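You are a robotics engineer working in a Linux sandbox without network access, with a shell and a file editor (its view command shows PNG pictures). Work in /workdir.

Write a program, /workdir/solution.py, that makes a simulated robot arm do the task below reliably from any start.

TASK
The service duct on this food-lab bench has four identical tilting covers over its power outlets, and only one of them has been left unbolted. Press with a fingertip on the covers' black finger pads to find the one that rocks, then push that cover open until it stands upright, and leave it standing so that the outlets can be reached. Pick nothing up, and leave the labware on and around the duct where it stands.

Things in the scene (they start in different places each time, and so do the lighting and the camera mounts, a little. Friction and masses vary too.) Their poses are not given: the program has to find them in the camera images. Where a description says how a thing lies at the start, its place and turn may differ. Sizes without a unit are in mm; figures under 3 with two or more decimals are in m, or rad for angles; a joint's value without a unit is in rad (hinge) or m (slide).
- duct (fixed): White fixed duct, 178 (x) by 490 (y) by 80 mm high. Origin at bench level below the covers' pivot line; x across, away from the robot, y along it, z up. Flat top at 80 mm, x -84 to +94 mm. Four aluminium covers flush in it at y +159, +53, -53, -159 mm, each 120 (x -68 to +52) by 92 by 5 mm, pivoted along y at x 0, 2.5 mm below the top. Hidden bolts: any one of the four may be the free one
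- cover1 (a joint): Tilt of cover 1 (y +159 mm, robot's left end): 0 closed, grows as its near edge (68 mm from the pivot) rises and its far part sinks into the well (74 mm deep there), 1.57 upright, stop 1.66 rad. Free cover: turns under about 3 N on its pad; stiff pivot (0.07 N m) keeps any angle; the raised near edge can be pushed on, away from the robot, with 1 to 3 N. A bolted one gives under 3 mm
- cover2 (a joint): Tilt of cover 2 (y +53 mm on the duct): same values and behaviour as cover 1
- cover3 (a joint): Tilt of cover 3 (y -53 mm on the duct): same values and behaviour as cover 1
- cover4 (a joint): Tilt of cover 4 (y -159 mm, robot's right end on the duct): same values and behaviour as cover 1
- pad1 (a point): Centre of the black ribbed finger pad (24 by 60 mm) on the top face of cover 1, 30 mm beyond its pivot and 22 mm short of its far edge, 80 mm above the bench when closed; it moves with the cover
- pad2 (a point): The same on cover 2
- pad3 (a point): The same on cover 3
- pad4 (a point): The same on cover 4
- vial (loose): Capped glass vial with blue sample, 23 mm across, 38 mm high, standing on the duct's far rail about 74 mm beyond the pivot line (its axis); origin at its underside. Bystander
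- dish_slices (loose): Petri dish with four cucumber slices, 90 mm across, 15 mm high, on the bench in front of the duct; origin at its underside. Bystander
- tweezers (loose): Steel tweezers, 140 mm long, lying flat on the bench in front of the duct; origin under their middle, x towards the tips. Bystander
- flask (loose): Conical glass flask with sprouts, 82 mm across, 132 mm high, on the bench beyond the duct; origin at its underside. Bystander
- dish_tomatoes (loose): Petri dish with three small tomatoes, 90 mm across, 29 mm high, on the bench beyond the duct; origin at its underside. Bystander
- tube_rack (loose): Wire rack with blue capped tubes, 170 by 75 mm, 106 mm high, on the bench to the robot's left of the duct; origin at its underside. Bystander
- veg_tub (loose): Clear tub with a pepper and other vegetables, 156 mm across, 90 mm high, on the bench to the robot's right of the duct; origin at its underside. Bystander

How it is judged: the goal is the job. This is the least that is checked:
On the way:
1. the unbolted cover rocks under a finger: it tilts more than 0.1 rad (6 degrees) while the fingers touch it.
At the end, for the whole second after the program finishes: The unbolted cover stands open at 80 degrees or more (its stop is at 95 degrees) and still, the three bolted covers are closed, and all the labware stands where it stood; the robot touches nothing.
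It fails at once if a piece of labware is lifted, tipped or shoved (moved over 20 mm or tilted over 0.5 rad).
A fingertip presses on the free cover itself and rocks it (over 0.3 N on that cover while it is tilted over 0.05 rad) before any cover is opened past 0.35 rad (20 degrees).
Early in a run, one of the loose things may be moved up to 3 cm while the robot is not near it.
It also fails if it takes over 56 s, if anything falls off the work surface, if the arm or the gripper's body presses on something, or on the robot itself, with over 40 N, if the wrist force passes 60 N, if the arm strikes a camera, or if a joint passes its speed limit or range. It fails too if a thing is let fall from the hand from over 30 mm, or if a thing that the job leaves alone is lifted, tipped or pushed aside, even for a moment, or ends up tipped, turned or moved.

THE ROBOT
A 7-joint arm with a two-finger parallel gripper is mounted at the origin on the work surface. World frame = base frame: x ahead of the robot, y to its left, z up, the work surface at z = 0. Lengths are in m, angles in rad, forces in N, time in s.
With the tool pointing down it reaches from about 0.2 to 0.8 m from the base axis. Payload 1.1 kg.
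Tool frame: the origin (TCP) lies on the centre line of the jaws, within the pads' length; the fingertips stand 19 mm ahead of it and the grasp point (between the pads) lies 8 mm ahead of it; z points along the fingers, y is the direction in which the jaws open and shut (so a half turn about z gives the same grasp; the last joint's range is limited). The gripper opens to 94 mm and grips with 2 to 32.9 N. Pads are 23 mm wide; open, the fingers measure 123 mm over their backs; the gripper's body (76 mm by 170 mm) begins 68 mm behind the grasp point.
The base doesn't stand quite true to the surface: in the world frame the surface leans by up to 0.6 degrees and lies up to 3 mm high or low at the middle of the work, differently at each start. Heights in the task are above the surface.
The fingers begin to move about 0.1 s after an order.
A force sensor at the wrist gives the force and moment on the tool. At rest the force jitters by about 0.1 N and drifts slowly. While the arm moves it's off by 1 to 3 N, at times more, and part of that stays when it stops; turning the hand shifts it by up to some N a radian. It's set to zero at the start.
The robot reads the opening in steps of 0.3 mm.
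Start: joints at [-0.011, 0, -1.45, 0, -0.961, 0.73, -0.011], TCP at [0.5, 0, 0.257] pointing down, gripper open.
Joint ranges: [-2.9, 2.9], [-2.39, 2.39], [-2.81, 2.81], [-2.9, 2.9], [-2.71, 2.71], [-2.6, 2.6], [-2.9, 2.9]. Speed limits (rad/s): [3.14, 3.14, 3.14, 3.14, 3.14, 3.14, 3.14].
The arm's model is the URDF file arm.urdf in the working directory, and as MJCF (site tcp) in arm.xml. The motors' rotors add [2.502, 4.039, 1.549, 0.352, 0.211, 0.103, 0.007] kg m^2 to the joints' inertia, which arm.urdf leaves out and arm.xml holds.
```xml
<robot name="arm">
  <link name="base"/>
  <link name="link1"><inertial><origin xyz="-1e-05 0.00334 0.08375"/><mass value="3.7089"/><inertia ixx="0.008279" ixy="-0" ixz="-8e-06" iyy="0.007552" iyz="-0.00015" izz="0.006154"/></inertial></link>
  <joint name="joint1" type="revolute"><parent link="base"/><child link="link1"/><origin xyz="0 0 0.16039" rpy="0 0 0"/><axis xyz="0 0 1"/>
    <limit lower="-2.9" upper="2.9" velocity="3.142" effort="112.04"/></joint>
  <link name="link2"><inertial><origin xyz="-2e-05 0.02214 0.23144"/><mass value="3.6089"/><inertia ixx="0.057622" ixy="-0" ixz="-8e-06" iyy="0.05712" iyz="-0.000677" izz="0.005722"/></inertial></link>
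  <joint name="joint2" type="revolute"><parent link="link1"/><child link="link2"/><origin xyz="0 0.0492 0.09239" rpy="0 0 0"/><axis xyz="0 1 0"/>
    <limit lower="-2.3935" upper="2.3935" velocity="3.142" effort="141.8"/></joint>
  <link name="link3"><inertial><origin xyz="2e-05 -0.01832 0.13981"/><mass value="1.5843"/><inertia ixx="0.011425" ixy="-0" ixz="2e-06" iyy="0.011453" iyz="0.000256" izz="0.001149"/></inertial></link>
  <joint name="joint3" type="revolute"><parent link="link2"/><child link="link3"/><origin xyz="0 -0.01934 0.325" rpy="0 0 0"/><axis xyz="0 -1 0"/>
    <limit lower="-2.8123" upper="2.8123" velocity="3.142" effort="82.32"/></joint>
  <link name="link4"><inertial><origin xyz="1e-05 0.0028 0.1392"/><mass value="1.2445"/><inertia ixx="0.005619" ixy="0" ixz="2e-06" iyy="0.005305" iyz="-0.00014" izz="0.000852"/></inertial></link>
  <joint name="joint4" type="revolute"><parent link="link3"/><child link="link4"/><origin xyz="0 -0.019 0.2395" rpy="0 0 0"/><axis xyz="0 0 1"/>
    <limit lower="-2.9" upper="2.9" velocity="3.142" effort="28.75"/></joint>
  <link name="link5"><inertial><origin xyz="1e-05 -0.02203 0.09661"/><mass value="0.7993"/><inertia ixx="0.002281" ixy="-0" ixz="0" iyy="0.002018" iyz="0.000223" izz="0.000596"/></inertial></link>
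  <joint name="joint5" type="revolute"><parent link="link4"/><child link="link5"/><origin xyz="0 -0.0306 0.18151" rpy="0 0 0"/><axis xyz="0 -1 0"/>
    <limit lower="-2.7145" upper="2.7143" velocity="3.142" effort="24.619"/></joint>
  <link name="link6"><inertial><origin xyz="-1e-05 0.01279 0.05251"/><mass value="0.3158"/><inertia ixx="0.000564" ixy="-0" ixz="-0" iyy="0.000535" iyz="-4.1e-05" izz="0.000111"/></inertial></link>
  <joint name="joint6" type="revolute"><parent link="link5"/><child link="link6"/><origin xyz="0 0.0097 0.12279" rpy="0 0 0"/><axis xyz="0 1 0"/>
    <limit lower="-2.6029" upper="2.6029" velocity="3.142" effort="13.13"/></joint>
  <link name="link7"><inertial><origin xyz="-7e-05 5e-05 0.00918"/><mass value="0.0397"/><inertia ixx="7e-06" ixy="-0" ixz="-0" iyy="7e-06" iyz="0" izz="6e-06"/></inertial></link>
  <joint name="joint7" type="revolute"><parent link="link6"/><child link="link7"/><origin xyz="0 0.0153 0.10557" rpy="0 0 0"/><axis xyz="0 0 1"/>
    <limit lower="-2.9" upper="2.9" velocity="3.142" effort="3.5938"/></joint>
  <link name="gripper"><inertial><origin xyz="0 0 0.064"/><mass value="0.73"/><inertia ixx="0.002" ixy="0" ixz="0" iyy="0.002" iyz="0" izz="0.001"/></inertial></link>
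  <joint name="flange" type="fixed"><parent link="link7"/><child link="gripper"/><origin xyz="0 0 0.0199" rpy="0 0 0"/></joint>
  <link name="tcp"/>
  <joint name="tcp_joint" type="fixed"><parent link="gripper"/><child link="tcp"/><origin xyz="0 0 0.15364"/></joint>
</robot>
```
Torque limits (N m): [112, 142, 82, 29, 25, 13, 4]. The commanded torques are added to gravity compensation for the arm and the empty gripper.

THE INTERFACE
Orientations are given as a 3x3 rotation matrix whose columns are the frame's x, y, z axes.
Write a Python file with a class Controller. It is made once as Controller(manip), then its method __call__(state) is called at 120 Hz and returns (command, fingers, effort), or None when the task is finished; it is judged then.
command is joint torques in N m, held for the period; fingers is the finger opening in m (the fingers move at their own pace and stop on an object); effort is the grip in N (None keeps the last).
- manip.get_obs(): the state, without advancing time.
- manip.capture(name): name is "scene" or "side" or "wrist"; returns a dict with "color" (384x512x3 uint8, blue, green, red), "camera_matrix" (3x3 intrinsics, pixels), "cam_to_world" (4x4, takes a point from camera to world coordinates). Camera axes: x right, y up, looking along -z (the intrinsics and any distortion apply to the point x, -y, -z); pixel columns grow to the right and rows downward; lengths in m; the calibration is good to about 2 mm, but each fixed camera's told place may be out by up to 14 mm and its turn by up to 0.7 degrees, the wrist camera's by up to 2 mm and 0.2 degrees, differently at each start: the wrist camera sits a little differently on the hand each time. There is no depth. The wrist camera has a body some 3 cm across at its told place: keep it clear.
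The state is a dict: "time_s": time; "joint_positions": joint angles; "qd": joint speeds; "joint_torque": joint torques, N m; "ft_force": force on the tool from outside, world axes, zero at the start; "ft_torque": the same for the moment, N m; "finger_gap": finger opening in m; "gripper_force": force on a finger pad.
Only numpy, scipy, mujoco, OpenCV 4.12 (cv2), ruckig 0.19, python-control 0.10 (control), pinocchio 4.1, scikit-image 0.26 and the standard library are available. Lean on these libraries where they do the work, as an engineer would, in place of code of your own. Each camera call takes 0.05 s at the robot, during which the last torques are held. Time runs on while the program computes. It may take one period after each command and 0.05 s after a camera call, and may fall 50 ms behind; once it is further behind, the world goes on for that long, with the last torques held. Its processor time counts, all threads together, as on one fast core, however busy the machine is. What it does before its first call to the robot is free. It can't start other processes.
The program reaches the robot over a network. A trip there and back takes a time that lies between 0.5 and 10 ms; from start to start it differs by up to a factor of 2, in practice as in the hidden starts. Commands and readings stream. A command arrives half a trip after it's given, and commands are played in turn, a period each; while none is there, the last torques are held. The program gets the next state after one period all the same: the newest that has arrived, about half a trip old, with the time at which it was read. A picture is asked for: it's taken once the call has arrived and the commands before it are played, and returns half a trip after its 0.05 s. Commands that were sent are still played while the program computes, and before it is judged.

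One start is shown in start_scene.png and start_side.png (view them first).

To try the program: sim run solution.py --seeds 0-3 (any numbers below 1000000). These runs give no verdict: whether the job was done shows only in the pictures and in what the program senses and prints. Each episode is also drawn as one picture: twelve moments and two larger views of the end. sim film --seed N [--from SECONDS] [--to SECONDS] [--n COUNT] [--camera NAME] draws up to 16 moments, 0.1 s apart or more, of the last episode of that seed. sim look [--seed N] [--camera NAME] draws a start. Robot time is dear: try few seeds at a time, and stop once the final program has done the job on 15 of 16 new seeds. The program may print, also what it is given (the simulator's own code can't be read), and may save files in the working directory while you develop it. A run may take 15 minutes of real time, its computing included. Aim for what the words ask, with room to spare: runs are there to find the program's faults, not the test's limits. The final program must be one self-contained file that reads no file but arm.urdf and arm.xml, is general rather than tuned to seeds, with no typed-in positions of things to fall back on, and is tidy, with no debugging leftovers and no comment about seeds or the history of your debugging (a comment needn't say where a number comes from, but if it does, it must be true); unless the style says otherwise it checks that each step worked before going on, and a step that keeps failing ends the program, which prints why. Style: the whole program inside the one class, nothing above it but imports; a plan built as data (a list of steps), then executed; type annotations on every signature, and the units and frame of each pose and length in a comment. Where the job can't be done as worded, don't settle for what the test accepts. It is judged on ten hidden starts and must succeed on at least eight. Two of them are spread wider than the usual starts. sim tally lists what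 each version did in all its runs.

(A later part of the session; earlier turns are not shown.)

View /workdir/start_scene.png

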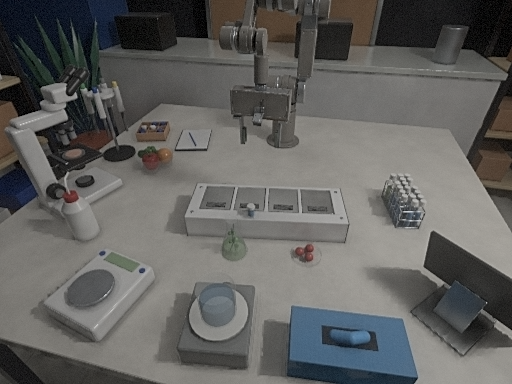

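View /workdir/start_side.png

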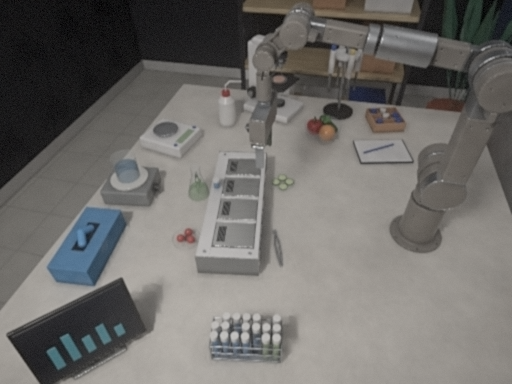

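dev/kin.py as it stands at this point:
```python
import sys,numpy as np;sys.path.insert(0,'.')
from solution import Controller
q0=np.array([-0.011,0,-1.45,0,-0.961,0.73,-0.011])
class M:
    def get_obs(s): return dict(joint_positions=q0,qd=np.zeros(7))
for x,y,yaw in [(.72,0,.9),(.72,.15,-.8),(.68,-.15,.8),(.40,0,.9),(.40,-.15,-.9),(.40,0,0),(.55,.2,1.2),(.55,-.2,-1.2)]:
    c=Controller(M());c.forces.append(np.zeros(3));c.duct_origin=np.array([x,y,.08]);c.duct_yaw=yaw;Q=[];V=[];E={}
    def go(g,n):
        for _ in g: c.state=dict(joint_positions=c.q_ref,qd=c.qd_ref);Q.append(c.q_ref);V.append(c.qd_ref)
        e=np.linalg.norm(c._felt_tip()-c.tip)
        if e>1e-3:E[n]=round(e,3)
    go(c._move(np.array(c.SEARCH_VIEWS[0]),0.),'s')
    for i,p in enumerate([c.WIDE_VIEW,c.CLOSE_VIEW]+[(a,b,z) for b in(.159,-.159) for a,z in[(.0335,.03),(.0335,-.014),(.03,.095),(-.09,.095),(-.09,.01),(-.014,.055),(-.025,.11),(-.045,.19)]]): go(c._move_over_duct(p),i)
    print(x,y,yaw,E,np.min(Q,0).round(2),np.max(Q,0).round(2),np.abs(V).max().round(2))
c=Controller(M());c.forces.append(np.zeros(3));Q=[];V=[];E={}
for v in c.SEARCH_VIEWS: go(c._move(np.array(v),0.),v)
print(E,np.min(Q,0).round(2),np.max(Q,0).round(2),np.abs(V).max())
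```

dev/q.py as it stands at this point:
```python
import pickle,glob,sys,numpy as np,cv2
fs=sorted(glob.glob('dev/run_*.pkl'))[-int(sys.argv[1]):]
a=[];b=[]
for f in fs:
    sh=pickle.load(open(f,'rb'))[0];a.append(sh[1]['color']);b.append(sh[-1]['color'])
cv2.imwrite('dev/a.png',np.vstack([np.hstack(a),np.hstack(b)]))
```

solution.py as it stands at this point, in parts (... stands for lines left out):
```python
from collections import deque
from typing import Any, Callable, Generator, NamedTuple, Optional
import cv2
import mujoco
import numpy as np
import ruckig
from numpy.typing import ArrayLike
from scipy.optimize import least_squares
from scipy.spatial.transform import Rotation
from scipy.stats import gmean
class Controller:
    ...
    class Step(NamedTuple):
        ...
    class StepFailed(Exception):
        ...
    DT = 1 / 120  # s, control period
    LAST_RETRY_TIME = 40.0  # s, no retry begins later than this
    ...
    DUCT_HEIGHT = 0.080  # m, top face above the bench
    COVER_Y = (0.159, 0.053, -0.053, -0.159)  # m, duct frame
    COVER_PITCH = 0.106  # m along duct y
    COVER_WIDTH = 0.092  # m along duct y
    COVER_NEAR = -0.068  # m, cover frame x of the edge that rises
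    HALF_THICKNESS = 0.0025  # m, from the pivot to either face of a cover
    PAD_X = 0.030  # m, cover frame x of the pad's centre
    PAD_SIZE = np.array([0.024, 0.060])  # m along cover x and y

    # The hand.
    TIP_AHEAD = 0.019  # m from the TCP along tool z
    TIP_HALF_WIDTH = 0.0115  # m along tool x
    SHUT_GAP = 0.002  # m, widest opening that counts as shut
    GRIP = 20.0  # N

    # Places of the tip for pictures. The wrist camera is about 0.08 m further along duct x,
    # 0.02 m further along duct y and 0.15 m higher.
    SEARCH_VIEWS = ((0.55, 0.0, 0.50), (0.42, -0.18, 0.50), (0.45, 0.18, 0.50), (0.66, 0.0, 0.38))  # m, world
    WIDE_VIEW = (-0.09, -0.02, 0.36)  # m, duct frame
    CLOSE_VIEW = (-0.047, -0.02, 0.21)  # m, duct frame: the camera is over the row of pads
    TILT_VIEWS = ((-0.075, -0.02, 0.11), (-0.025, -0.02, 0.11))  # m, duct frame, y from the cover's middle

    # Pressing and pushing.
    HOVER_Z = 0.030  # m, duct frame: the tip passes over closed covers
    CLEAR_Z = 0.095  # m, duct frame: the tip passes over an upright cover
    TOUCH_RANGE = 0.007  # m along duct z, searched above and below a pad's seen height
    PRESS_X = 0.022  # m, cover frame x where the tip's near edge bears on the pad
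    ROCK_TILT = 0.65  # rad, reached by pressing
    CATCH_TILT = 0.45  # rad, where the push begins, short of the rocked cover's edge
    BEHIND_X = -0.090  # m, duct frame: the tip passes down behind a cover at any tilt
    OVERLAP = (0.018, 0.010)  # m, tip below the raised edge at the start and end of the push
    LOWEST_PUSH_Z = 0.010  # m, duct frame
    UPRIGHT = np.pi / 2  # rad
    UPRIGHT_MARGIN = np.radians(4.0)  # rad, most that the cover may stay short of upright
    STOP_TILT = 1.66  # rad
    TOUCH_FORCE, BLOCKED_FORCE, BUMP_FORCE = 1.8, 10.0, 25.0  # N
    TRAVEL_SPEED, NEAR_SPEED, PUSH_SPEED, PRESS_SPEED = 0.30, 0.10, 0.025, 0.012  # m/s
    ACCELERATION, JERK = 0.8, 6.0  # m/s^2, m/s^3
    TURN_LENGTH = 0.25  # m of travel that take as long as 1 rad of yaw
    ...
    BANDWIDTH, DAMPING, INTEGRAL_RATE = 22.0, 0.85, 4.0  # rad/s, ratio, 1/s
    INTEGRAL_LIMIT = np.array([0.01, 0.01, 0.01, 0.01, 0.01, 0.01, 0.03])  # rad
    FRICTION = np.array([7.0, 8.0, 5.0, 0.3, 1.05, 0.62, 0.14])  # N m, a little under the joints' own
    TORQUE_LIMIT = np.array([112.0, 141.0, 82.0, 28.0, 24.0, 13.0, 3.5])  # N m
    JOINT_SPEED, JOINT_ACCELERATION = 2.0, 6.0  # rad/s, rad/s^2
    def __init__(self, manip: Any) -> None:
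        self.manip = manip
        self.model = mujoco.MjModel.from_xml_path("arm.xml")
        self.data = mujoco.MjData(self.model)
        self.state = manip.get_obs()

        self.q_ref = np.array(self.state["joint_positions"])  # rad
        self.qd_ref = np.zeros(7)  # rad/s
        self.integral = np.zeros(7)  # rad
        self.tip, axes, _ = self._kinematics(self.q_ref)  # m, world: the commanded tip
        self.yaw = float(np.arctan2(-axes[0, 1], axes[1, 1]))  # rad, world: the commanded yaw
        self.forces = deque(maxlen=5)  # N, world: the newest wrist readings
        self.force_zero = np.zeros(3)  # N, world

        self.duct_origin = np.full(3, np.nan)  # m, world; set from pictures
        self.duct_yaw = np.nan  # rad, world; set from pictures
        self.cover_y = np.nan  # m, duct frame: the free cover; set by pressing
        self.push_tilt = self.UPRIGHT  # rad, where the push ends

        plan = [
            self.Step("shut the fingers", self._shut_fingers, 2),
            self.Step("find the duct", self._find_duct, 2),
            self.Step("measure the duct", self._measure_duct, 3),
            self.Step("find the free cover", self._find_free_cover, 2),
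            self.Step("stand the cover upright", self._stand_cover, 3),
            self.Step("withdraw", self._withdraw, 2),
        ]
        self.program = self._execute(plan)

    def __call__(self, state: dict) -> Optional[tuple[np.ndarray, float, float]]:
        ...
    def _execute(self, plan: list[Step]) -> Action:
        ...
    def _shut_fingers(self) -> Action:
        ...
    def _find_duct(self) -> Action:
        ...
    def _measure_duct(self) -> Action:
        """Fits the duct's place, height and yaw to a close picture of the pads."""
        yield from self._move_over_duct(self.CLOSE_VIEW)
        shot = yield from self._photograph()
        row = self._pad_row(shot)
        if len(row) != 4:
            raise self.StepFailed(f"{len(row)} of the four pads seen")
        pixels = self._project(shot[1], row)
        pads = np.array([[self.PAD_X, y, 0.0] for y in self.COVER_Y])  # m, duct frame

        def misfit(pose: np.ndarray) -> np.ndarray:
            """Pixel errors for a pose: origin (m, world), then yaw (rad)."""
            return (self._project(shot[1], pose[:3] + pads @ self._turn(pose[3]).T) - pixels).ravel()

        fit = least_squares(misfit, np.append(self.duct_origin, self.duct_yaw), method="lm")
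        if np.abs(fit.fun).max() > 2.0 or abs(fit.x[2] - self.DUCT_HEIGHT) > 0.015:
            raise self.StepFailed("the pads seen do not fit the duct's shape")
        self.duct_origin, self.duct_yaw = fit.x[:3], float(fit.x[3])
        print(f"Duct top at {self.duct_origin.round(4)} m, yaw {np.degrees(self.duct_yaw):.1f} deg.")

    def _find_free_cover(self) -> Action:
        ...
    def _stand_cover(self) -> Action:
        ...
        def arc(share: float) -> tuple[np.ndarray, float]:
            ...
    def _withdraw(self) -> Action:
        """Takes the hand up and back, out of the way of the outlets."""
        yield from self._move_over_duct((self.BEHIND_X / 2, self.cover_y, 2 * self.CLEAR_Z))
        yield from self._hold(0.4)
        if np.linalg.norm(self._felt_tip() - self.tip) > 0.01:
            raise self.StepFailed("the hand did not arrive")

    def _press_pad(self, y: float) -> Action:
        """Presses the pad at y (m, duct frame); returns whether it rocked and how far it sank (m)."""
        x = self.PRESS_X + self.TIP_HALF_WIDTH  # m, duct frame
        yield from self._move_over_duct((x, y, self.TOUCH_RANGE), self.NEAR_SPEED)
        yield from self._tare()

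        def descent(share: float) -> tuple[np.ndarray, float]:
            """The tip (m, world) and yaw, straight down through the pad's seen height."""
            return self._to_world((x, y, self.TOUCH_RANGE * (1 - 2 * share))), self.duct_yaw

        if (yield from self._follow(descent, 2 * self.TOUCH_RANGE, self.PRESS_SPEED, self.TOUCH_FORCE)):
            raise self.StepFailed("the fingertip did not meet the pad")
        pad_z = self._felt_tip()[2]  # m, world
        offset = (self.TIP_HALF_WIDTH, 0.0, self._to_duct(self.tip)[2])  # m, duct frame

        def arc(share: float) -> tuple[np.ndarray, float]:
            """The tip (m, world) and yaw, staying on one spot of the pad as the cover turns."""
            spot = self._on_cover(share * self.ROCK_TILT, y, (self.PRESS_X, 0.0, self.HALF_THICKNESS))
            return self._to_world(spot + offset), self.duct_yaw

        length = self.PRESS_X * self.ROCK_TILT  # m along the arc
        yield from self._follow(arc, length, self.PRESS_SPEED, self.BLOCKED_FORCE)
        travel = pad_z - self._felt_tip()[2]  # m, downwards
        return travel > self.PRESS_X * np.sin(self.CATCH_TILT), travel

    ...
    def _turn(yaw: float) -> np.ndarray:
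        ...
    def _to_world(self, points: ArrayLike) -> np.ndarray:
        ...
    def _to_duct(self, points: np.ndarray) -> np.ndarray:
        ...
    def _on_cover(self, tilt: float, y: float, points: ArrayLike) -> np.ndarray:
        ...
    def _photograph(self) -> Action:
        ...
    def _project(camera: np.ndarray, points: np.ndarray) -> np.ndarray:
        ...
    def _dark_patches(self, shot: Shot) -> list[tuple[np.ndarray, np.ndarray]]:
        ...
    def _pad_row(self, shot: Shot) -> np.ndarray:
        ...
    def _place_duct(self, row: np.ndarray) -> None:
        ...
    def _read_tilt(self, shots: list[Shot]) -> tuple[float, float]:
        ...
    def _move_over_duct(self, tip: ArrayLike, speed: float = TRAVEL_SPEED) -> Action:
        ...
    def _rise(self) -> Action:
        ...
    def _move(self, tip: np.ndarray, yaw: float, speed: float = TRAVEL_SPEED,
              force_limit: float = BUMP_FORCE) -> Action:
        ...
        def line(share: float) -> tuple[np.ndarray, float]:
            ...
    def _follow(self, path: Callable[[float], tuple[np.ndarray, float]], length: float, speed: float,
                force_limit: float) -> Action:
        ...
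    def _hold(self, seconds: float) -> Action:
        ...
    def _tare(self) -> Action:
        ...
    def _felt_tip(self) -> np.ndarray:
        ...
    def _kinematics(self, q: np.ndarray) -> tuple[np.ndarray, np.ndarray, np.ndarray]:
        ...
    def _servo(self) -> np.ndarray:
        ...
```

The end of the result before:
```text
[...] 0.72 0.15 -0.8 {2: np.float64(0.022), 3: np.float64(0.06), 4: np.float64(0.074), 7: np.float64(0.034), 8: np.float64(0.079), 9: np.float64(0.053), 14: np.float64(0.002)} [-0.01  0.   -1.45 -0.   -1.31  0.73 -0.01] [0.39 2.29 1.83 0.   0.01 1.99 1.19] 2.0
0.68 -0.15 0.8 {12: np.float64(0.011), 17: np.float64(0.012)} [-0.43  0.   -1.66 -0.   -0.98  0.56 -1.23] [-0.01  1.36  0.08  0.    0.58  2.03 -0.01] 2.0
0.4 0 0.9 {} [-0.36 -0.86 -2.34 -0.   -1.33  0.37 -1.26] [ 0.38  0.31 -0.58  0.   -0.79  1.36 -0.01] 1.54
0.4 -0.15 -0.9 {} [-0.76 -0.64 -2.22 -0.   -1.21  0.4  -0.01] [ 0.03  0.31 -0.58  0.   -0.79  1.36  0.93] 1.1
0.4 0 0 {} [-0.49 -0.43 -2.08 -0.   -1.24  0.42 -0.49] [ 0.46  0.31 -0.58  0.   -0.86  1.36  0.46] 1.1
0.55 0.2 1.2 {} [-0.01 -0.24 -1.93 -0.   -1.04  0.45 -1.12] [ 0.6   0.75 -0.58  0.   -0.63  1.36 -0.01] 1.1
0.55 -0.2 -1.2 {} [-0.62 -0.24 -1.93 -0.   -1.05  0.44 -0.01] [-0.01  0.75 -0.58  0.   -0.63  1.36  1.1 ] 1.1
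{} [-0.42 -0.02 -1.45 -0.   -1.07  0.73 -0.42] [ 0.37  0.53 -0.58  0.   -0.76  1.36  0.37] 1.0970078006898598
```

```bash
cd /workdir; sed -i 's|(self.BEHIND_X / 2, self.cover_y, 2 \* self.CLEAR_Z)|(self.BEHIND_X, self.cover_y, 1.5 * self.CLEAR_Z)|' solution.py
sed -i 's/^for x,y,yaw in .*/for x,y,yaw in [(.68,0,.8),(.68,.08,-.7),(.70,-.1,.4),(.72,0,0),(.66,-.12,.8),(.36,-.1,-.9)]:/; s/(-.045,.19)/(-.09,.1425)/' dev/kin.py; python3 dev/kin.py
cat > dev/m.py <<'E'
import sys,glob,pickle,time,numpy as np,cv2;sys.path.insert(0,'.')
from solution import Controller
class M:
    def get_obs(s): return dict(joint_positions=np.array([-0.011,0,-1.45,0,-0.961,0.73,-0.011]))
c=Controller(M());rng=np.random.default_rng(0);im=[]
for f in sorted(glob.glob('dev/run_*.pkl')):
    sh,L,o,yaw=pickle.load(open(f,'rb'));out=[]
    for p in sh[:2]:
        P=p['camera_matrix']@np.linalg.inv(p['cam_to_world']@np.diag([1,-1,-1,1]))[:3];g=cv2.cvtColor(p['color'],6).astype(np.float32)
        t=time.process_time();n=len(c._dark_patches((g,P)));t=time.process_time()-t
        out.append((n,round(t,3),[len(c._pad_row((np.float32(v),P))) for v in (g,g*.4+rng.normal(0,3,g.shape),np.clip(g*1.8,0,255),cv2.GaussianBlur(g,(0,0),1.2),g*.6+60)]))
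    # contact height vs camera height
    z=L[:,7]-o[2];F=L[:,10];k=np.where((z<.007)&(F>2.5))[0];k=k[np.r_[True,np.diff(k)>100]]
    print(f[-9:],len(sh),out,(z[k]*1e3).round(1));im.append(sh[0]['color'])
im=im[-9:];cv2.imwrite('dev/a.png',np.vstack([np.hstack(im[i:i+3]) for i in(0,3,6)]))
E
python3 dev/m.py
```

View /workdir/dev/a.png

```text
0.68 0 0.8 {} [-0.24  0.   -1.68 -0.   -0.98  0.54 -1.04] [ 0.22  1.11 -0.23  0.   -0.44  1.38 -0.01] 1.39
0.68 0.08 -0.7 {} [-0.11  0.   -1.65 -0.   -0.98  0.51 -0.01] [ 0.34  1.15 -0.17  0.   -0.4   1.42  1.04] 1.55
0.7 -0.1 0.4 {} [-0.4   0.   -1.54 -0.   -0.98  0.6  -0.8 ] [ 0.08  1.13 -0.19  0.   -0.42  1.4  -0.01] 1.23
0.72 0 0 {} [-0.26  0.   -1.45 -0.   -0.98  0.72 -0.26] [ 0.24  0.88 -0.51  0.   -0.56  1.36  0.24] 1.1
0.66 -0.12 0.8 {} [-0.4  -0.03 -1.72 -0.   -0.98  0.53 -1.2 ] [ 0.02  1.12 -0.2   0.   -0.43  1.4  -0.01] 1.56
0.36 -0.1 -0.9 {} [-0.74 -0.86 -2.34 -0.   -1.34  0.39 -0.01] [ 0.15  0.31 -0.58  0.   -0.82  1.36  1.05] 1.1
{} [-0.42 -0.02 -1.45 -0.   -1.07  0.73 -0.42] [ 0.37  0.53 -0.58  0.   -0.76  1.36  0.37] 1.0970078006898598
48726.pkl 9 [(4, 0.022, [3, 3, 3, 3, 3]), (4, 0.02, [4, 4, 4, 4, 4])] [0.1]
50517.pkl 3 [(5, 0.018, [4, 4, 4, 4, 4]), (5, 0.018, [4, 4, 4, 4, 4])] [1.]
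50572.pkl 3 [(5, 0.018, [4, 4, 4, 4, 4]), (4, 0.019, [4, 4, 4, 4, 4])] [-1.1 -1.4]
50778.pkl 5 [(4, 0.018, [4, 4, 4, 4, 4]), (4, 0.018, [4, 4, 4, 4, 4])] [-0.6 -0.5 -0.2  0. ]
51423.pkl 4 [(4, 0.018, [4, 4, 4, 4, 4]), (4, 0.02, [4, 4, 4, 4, 4])] [-0.6 -0.5 -0.2  0. ]
51625.pkl 4 [(5, 0.018, [4, 4, 4, 4, 4]), (4, 0.018, [4, 4, 4, 4, 4])] [-1.3]
51658.pkl 4 [(5, 0.02, [4, 4, 4, 4, 4]), (4, 0.021, [4, 4, 4, 4, 4])] [1.3 0.3]
51696.pkl 4 [(6, 0.019, [4, 4, 4, 4, 4]), (4, 0.02, [4, 4, 4, 4, 4])] [2.1 1.2 0.3]
51733.pkl 4 [(5, 0.02, [4, 4, 4, 4, 4]), (4, 0.021, [4, 4, 4, 4, 4])] [0.8 1.2 1.6 1.9]
```

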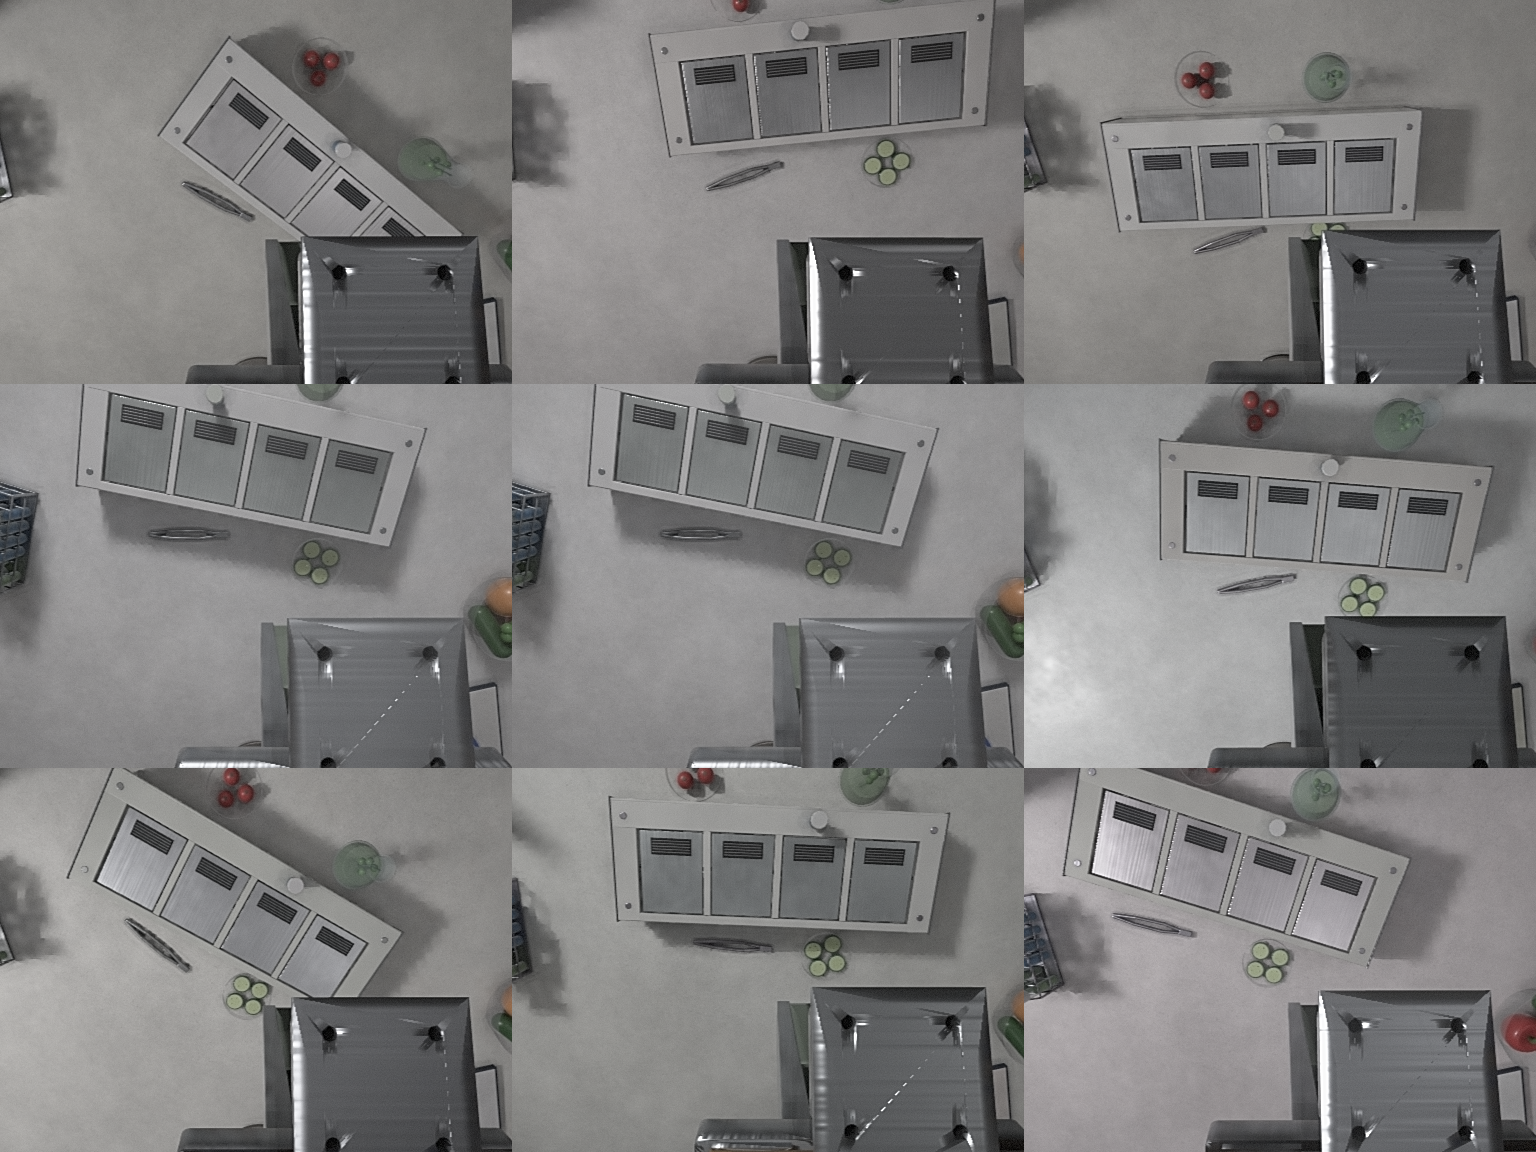

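```bash
cd /workdir; python3 - <<'E'
s=open('solution.py').read()
def rep(a,b):
    global s
    assert s.count(a)==1,a
    s=s.replace(a,b)
rep('''    CLOSE_VIEW = (-0.047, -0.02, 0.21)  # m, duct frame: the camera is over the row of pads
''','''    CLOSE_VIEWS = ((-0.047, -0.02, 0.21), (-0.10, -0.02, 0.26), (-0.01, -0.02, 0.24))  # m, duct frame
''')
rep('''        yield from self._move_over_duct(self.CLOSE_VIEW)
        shot = yield from self._photograph()
        row = self._pad_row(shot)
        if len(row) != 4:
            raise self.StepFailed(f"{len(row)} of the four pads seen")
''','''        for view in self.CLOSE_VIEWS:
            yield from self._move_over_duct(view)
            shot = yield from self._photograph()
            row = self._pad_row(shot)
            if len(row) == 4:
                break
        else:
            raise self.StepFailed("no close picture shows all four pads")
''')
rep('self._measure_duct, 3)','self._measure_duct, 2)')
rep('''        pad_z = self._felt_tip()[2]  # m, world
''','''        pad_z = min(self._felt_tip()[2], self.duct_origin[2])  # m, world: the lower of felt and seen
''')
rep('''        yield from self._follow(arc, length, self.PRESS_SPEED, self.BLOCKED_FORCE)
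        travel = pad_z - self._felt_tip()[2]  # m, downwards
        return travel > self.PRESS_X''','''        unblocked = yield from self._follow(arc, length, self.PRESS_SPEED, self.BLOCKED_FORCE)
        travel = max(pad_z - self._felt_tip()[2], 0.0)  # m, downwards
        return unblocked or travel > self.PRESS_X''')
rep('''    # Places of the tip for pictures. The wrist camera is about 0.08 m further along duct x,
    # 0.02 m further along duct y and 0.15 m higher.''','''    # Places of the tip for pictures. With the hand square to the duct, the wrist camera is about
    # 0.08 m further along duct x, 0.02 m further along duct y and 0.15 m higher.''')
open('solution.py','w').write(s)
E
sim run solution.py --seeds 0; sim run solution.py --seeds 100-107
```

```text
seed 0: ran (22.28 s)
  peaks (forces smoothed over 0.04 s; joint_speed as a share of its limit): {'wrist_N': 4.72, 'joint_speed': 0.37}
  printed:
    Duct top at [ 0.4662 -0.0837  0.0827] m, yaw -38.4 deg.
    Cover 1 is free: the tip sank 13.7 mm.
    The cover stands at 89.7 deg (clarity 2.97).
    Done.
seed 0 drawn, picture: /workdir/pics/film_11_0.png
1 run
seed 100: ran (24.22 s)
  peaks (forces smoothed over 0.04 s; joint_speed as a share of its limit): {'wrist_N': 11.37, 'joint_speed': 0.38}
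  printed:
    Duct top at [0.4898 0.0794 0.0792] m, yaw -8.5 deg.
    Cover 1 is bolted: the tip sank 0.5 mm.
    Cover 2 is free: the tip sank 13.8 mm.
    The cover stands at 89.7 deg (clarity 1.46).
    Done.
seed 101: ran (30.63 s)
  peaks (forces smoothed over 0.04 s; joint_speed as a share of its limit): {'wrist_N': 10.79, 'joint_speed': 0.39}
  printed:
    Duct top at [0.5081 0.0166 0.0788] m, yaw -14.3 deg.
    Cover 1 is bolted: the tip sank 0.4 mm.
    Cover 2 is bolted: the tip sank 0.4 mm.
    Cover 3 is bolted: the tip sank 0.5 mm.
    Cover 4 is free: the tip sank 13.9 mm.
    The cover stands at 90.0 deg (clarity 1.66).
    Done.
seed 102: ran (23.7 s)
  peaks (forces smoothed over 0.04 s; joint_speed as a share of its limit): {'wrist_N': 10.72, 'joint_speed': 0.35}
  printed:
    Duct top at [ 0.6198 -0.0233  0.0761] m, yaw 3.1 deg.
    Cover 1 is bolted: the tip sank 0.0 mm.
    Cover 2 is free: the tip sank 12.1 mm.
    The cover stands at 91.1 deg (clarity 1.47).
    Done.
seed 103: ran (21.22 s)
  peaks (forces smoothed over 0.04 s; joint_speed as a share of its limit): {'wrist_N': 5.09, 'joint_speed': 0.4}
  printed:
    Duct top at [0.4337 0.0317 0.0769] m, yaw 6.1 deg.
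    Cover 1 is free: the tip sank 13.5 mm.
    The cover stands at 90.0 deg (clarity 2.16).
    Done.
seed 104: ran (27.42 s)
  peaks (forces smoothed over 0.04 s; joint_speed as a share of its limit): {'wrist_N': 10.49, 'joint_speed': 0.35}
  printed:
    Duct top at [ 0.6207 -0.0643  0.0793] m, yaw -13.8 deg.
    Cover 1 is bolted: the tip sank 0.5 mm.
    Cover 2 is bolted: the tip sank 0.5 mm.
    Cover 3 is free: the tip sank 14.4 mm.
    The cover stands at 90.0 deg (clarity 1.34).
    Done.
seed 105: ran (43.83 s)
  peaks (forces smoothed over 0.04 s; joint_speed as a share of its limit): {'wrist_N': 10.23, 'joint_speed': 0.35}
  printed:
    Duct top at [0.6275 0.0379 0.0829] m, yaw 13.5 deg.
    Cover 1 is bolted: the tip sank 0.5 mm.
    Cover 2 is bolted: the tip sank 0.5 mm.
    Cover 3 is free: the tip sank 14.5 mm.
    'stand the cover upright' failed on try 1: the cover's tilt cannot be read (clarity 1.02)
    'stand the cover upright' failed on try 2: the cover's tilt cannot be read (clarity 1.03)
    'stand the cover upright' failed on try 3: the cover's tilt cannot be read (clarity 1.04)
    Stopping: could not stand the cover upright.
seed 106: ran (27.47 s)
  peaks (forces smoothed over 0.04 s; joint_speed as a share of its limit): {'wrist_N': 10.97, 'joint_speed': 0.35}
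  printed:
    Duct top at [ 0.5711 -0.0509  0.0811] m, yaw -10.6 deg.
    Cover 1 is bolted: the tip sank 0.5 mm.
    Cover 2 is bolted: the tip sank 0.5 mm.
    Cover 3 is free: the tip sank 14.2 mm.
    The cover stands at 91.1 deg (clarity 1.75).
    Done.
seed 107: ran (40.59 s)
  peaks (forces smoothed over 0.04 s; joint_speed as a share of its limit): {'wrist_N': 11.19, 'joint_speed': 0.35}
  printed:
    Duct top at [0.5708 0.0018 0.079 ] m, yaw 31.5 deg.
    Cover 1 is bolted: the tip sank 0.2 mm.
    Cover 2 is free: the tip sank 13.4 mm.
    'stand the cover upright' failed on try 1: the cover's tilt cannot be read (clarity 1.08)
    'stand the cover upright' failed on try 2: the cover's tilt cannot be read (clarity 1.25)
    'stand the cover upright' failed on try 3: the cover's tilt cannot be read (clarity 1.07)
    Stopping: could not stand the cover upright.
seed 100 drawn, picture: /workdir/pics/film_19_100.png
seed 101 drawn, picture: /workdir/pics/film_19_101.png
seed 102 drawn, picture: /workdir/pics/film_19_102.png
seed 103 drawn, picture: /workdir/pics/film_19_103.png
seed 104 drawn, picture: /workdir/pics/film_19_104.png
seed 105 drawn, picture: /workdir/pics/film_19_105.png
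seed 106 drawn, picture: /workdir/pics/film_19_106.png
seed 107 drawn, picture: /workdir/pics/film_19_107.png
8 run
```

View /workdir/pics/film_19_105.png

```bash
cd /workdir; sed 's/self._stand_cover, 3/self._stand_cover, 1/' solution.py | cat - dev/wrap.txt > dev/rec.py; sim run dev/rec.py --seeds 105,107 | grep -v Cover
cat > dev/t2.py <<'E'
import pickle,glob,sys,numpy as np,cv2
from scipy.spatial.transform import Rotation as R
from scipy.ndimage import map_coordinates as mc
import matplotlib; matplotlib.use('Agg'); import matplotlib.pyplot as plt
fs=sorted(glob.glob('dev/run_*.pkl'))[-4:]
fig,a=plt.subplots(4,3,figsize=(18,16))
for k,f in enumerate(fs):
  sh,L,o,yaw=pickle.load(open(f,'rb'));Q=R.from_euler('z',yaw).as_matrix();E=[]
  for j,c in enumerate(sh[-2:]):
    P=c['camera_matrix']@np.linalg.inv(c['cam_to_world']@np.diag([1,-1,-1,1]))[:3];g=cv2.cvtColor(c['color'],6).astype(float)
    def px(t,p):
        w=o+(R.from_euler('y',t).apply(p)+[0,c['cover'],-.0025])@Q.T;u=w@P[:,:3].T+P[:,3];return u[:,:2]/u[:,2:]
    def samp(im,t,p): u=px(t,p);return mc(im,[u[:,1],u[:,0]],order=1)
    T=np.radians(np.arange(0,97,.25));gy=abs(cv2.Sobel(cv2.GaussianBlur(g,(0,0),.7),-1,0,1));ys=np.linspace(-.044,.044,45)
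    e=np.array([[samp(gy,t,np.c_[ys*0-.068,ys,ys*0+z]).mean() for z in(-.0025,.0025)] for t in T]);E.append(e)
    a[k,0].plot(np.degrees(T),e,lw=.7);a[k,1+j].imshow(g[:280,120:400],cmap='gray')
  a[k,0].plot(np.degrees(T),(np.hstack(E)+1).prod(1)**.25,'k')
plt.tight_layout();plt.savefig('dev/b.png')
E
python3 dev/t2.py
```

View /workdir/dev/b.png

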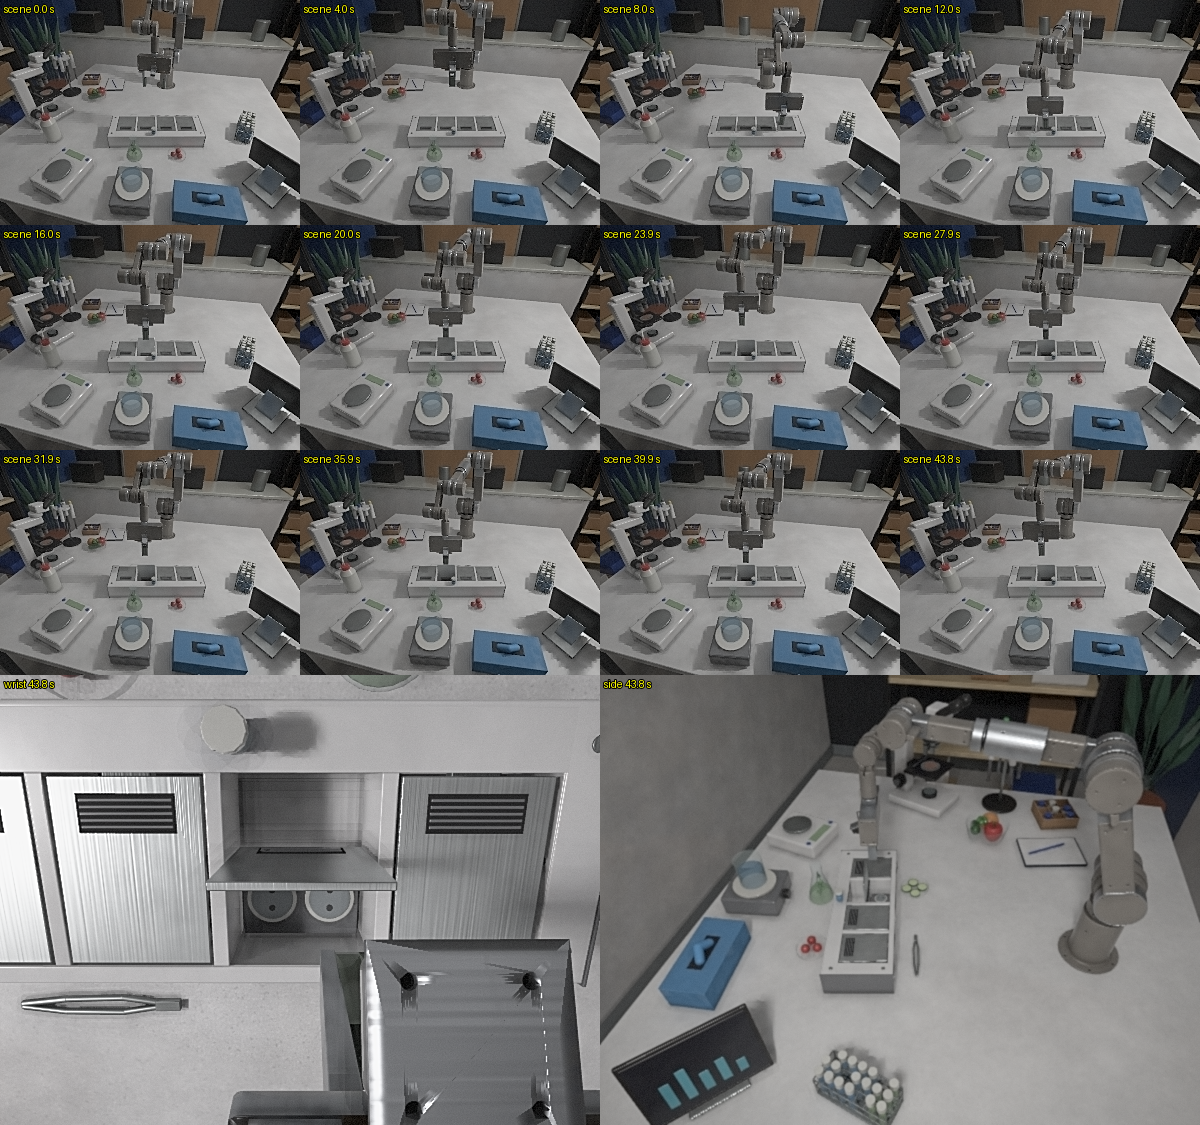

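```text
seed 105: ran (26.17 s)
  peaks (forces smoothed over 0.04 s; joint_speed as a share of its limit): {'wrist_N': 10.23, 'joint_speed': 0.35}
  printed:
    Duct top at [0.6275 0.0379 0.0829] m, yaw 13.5 deg.
    'stand the cover upright' failed on try 1: the cover's tilt cannot be read (clarity 1.02)
    Stopping: could not stand the cover upright.
    dev/run_17992153399.pkl
seed 107: ran (22.9 s)
  peaks (forces smoothed over 0.04 s; joint_speed as a share of its limit): {'wrist_N': 11.19, 'joint_speed': 0.35}
  printed:
    Duct top at [0.5708 0.0018 0.079 ] m, yaw 31.5 deg.
    'stand the cover upright' failed on try 1: the cover's tilt cannot be read (clarity 1.08)
    Stopping: could not stand the cover upright.
    dev/run_17992153398.pkl
seed 105 drawn, picture: /workdir/pics/film_21_105.png
seed 107 drawn, picture: /workdir/pics/film_21_107.png
2 run
```

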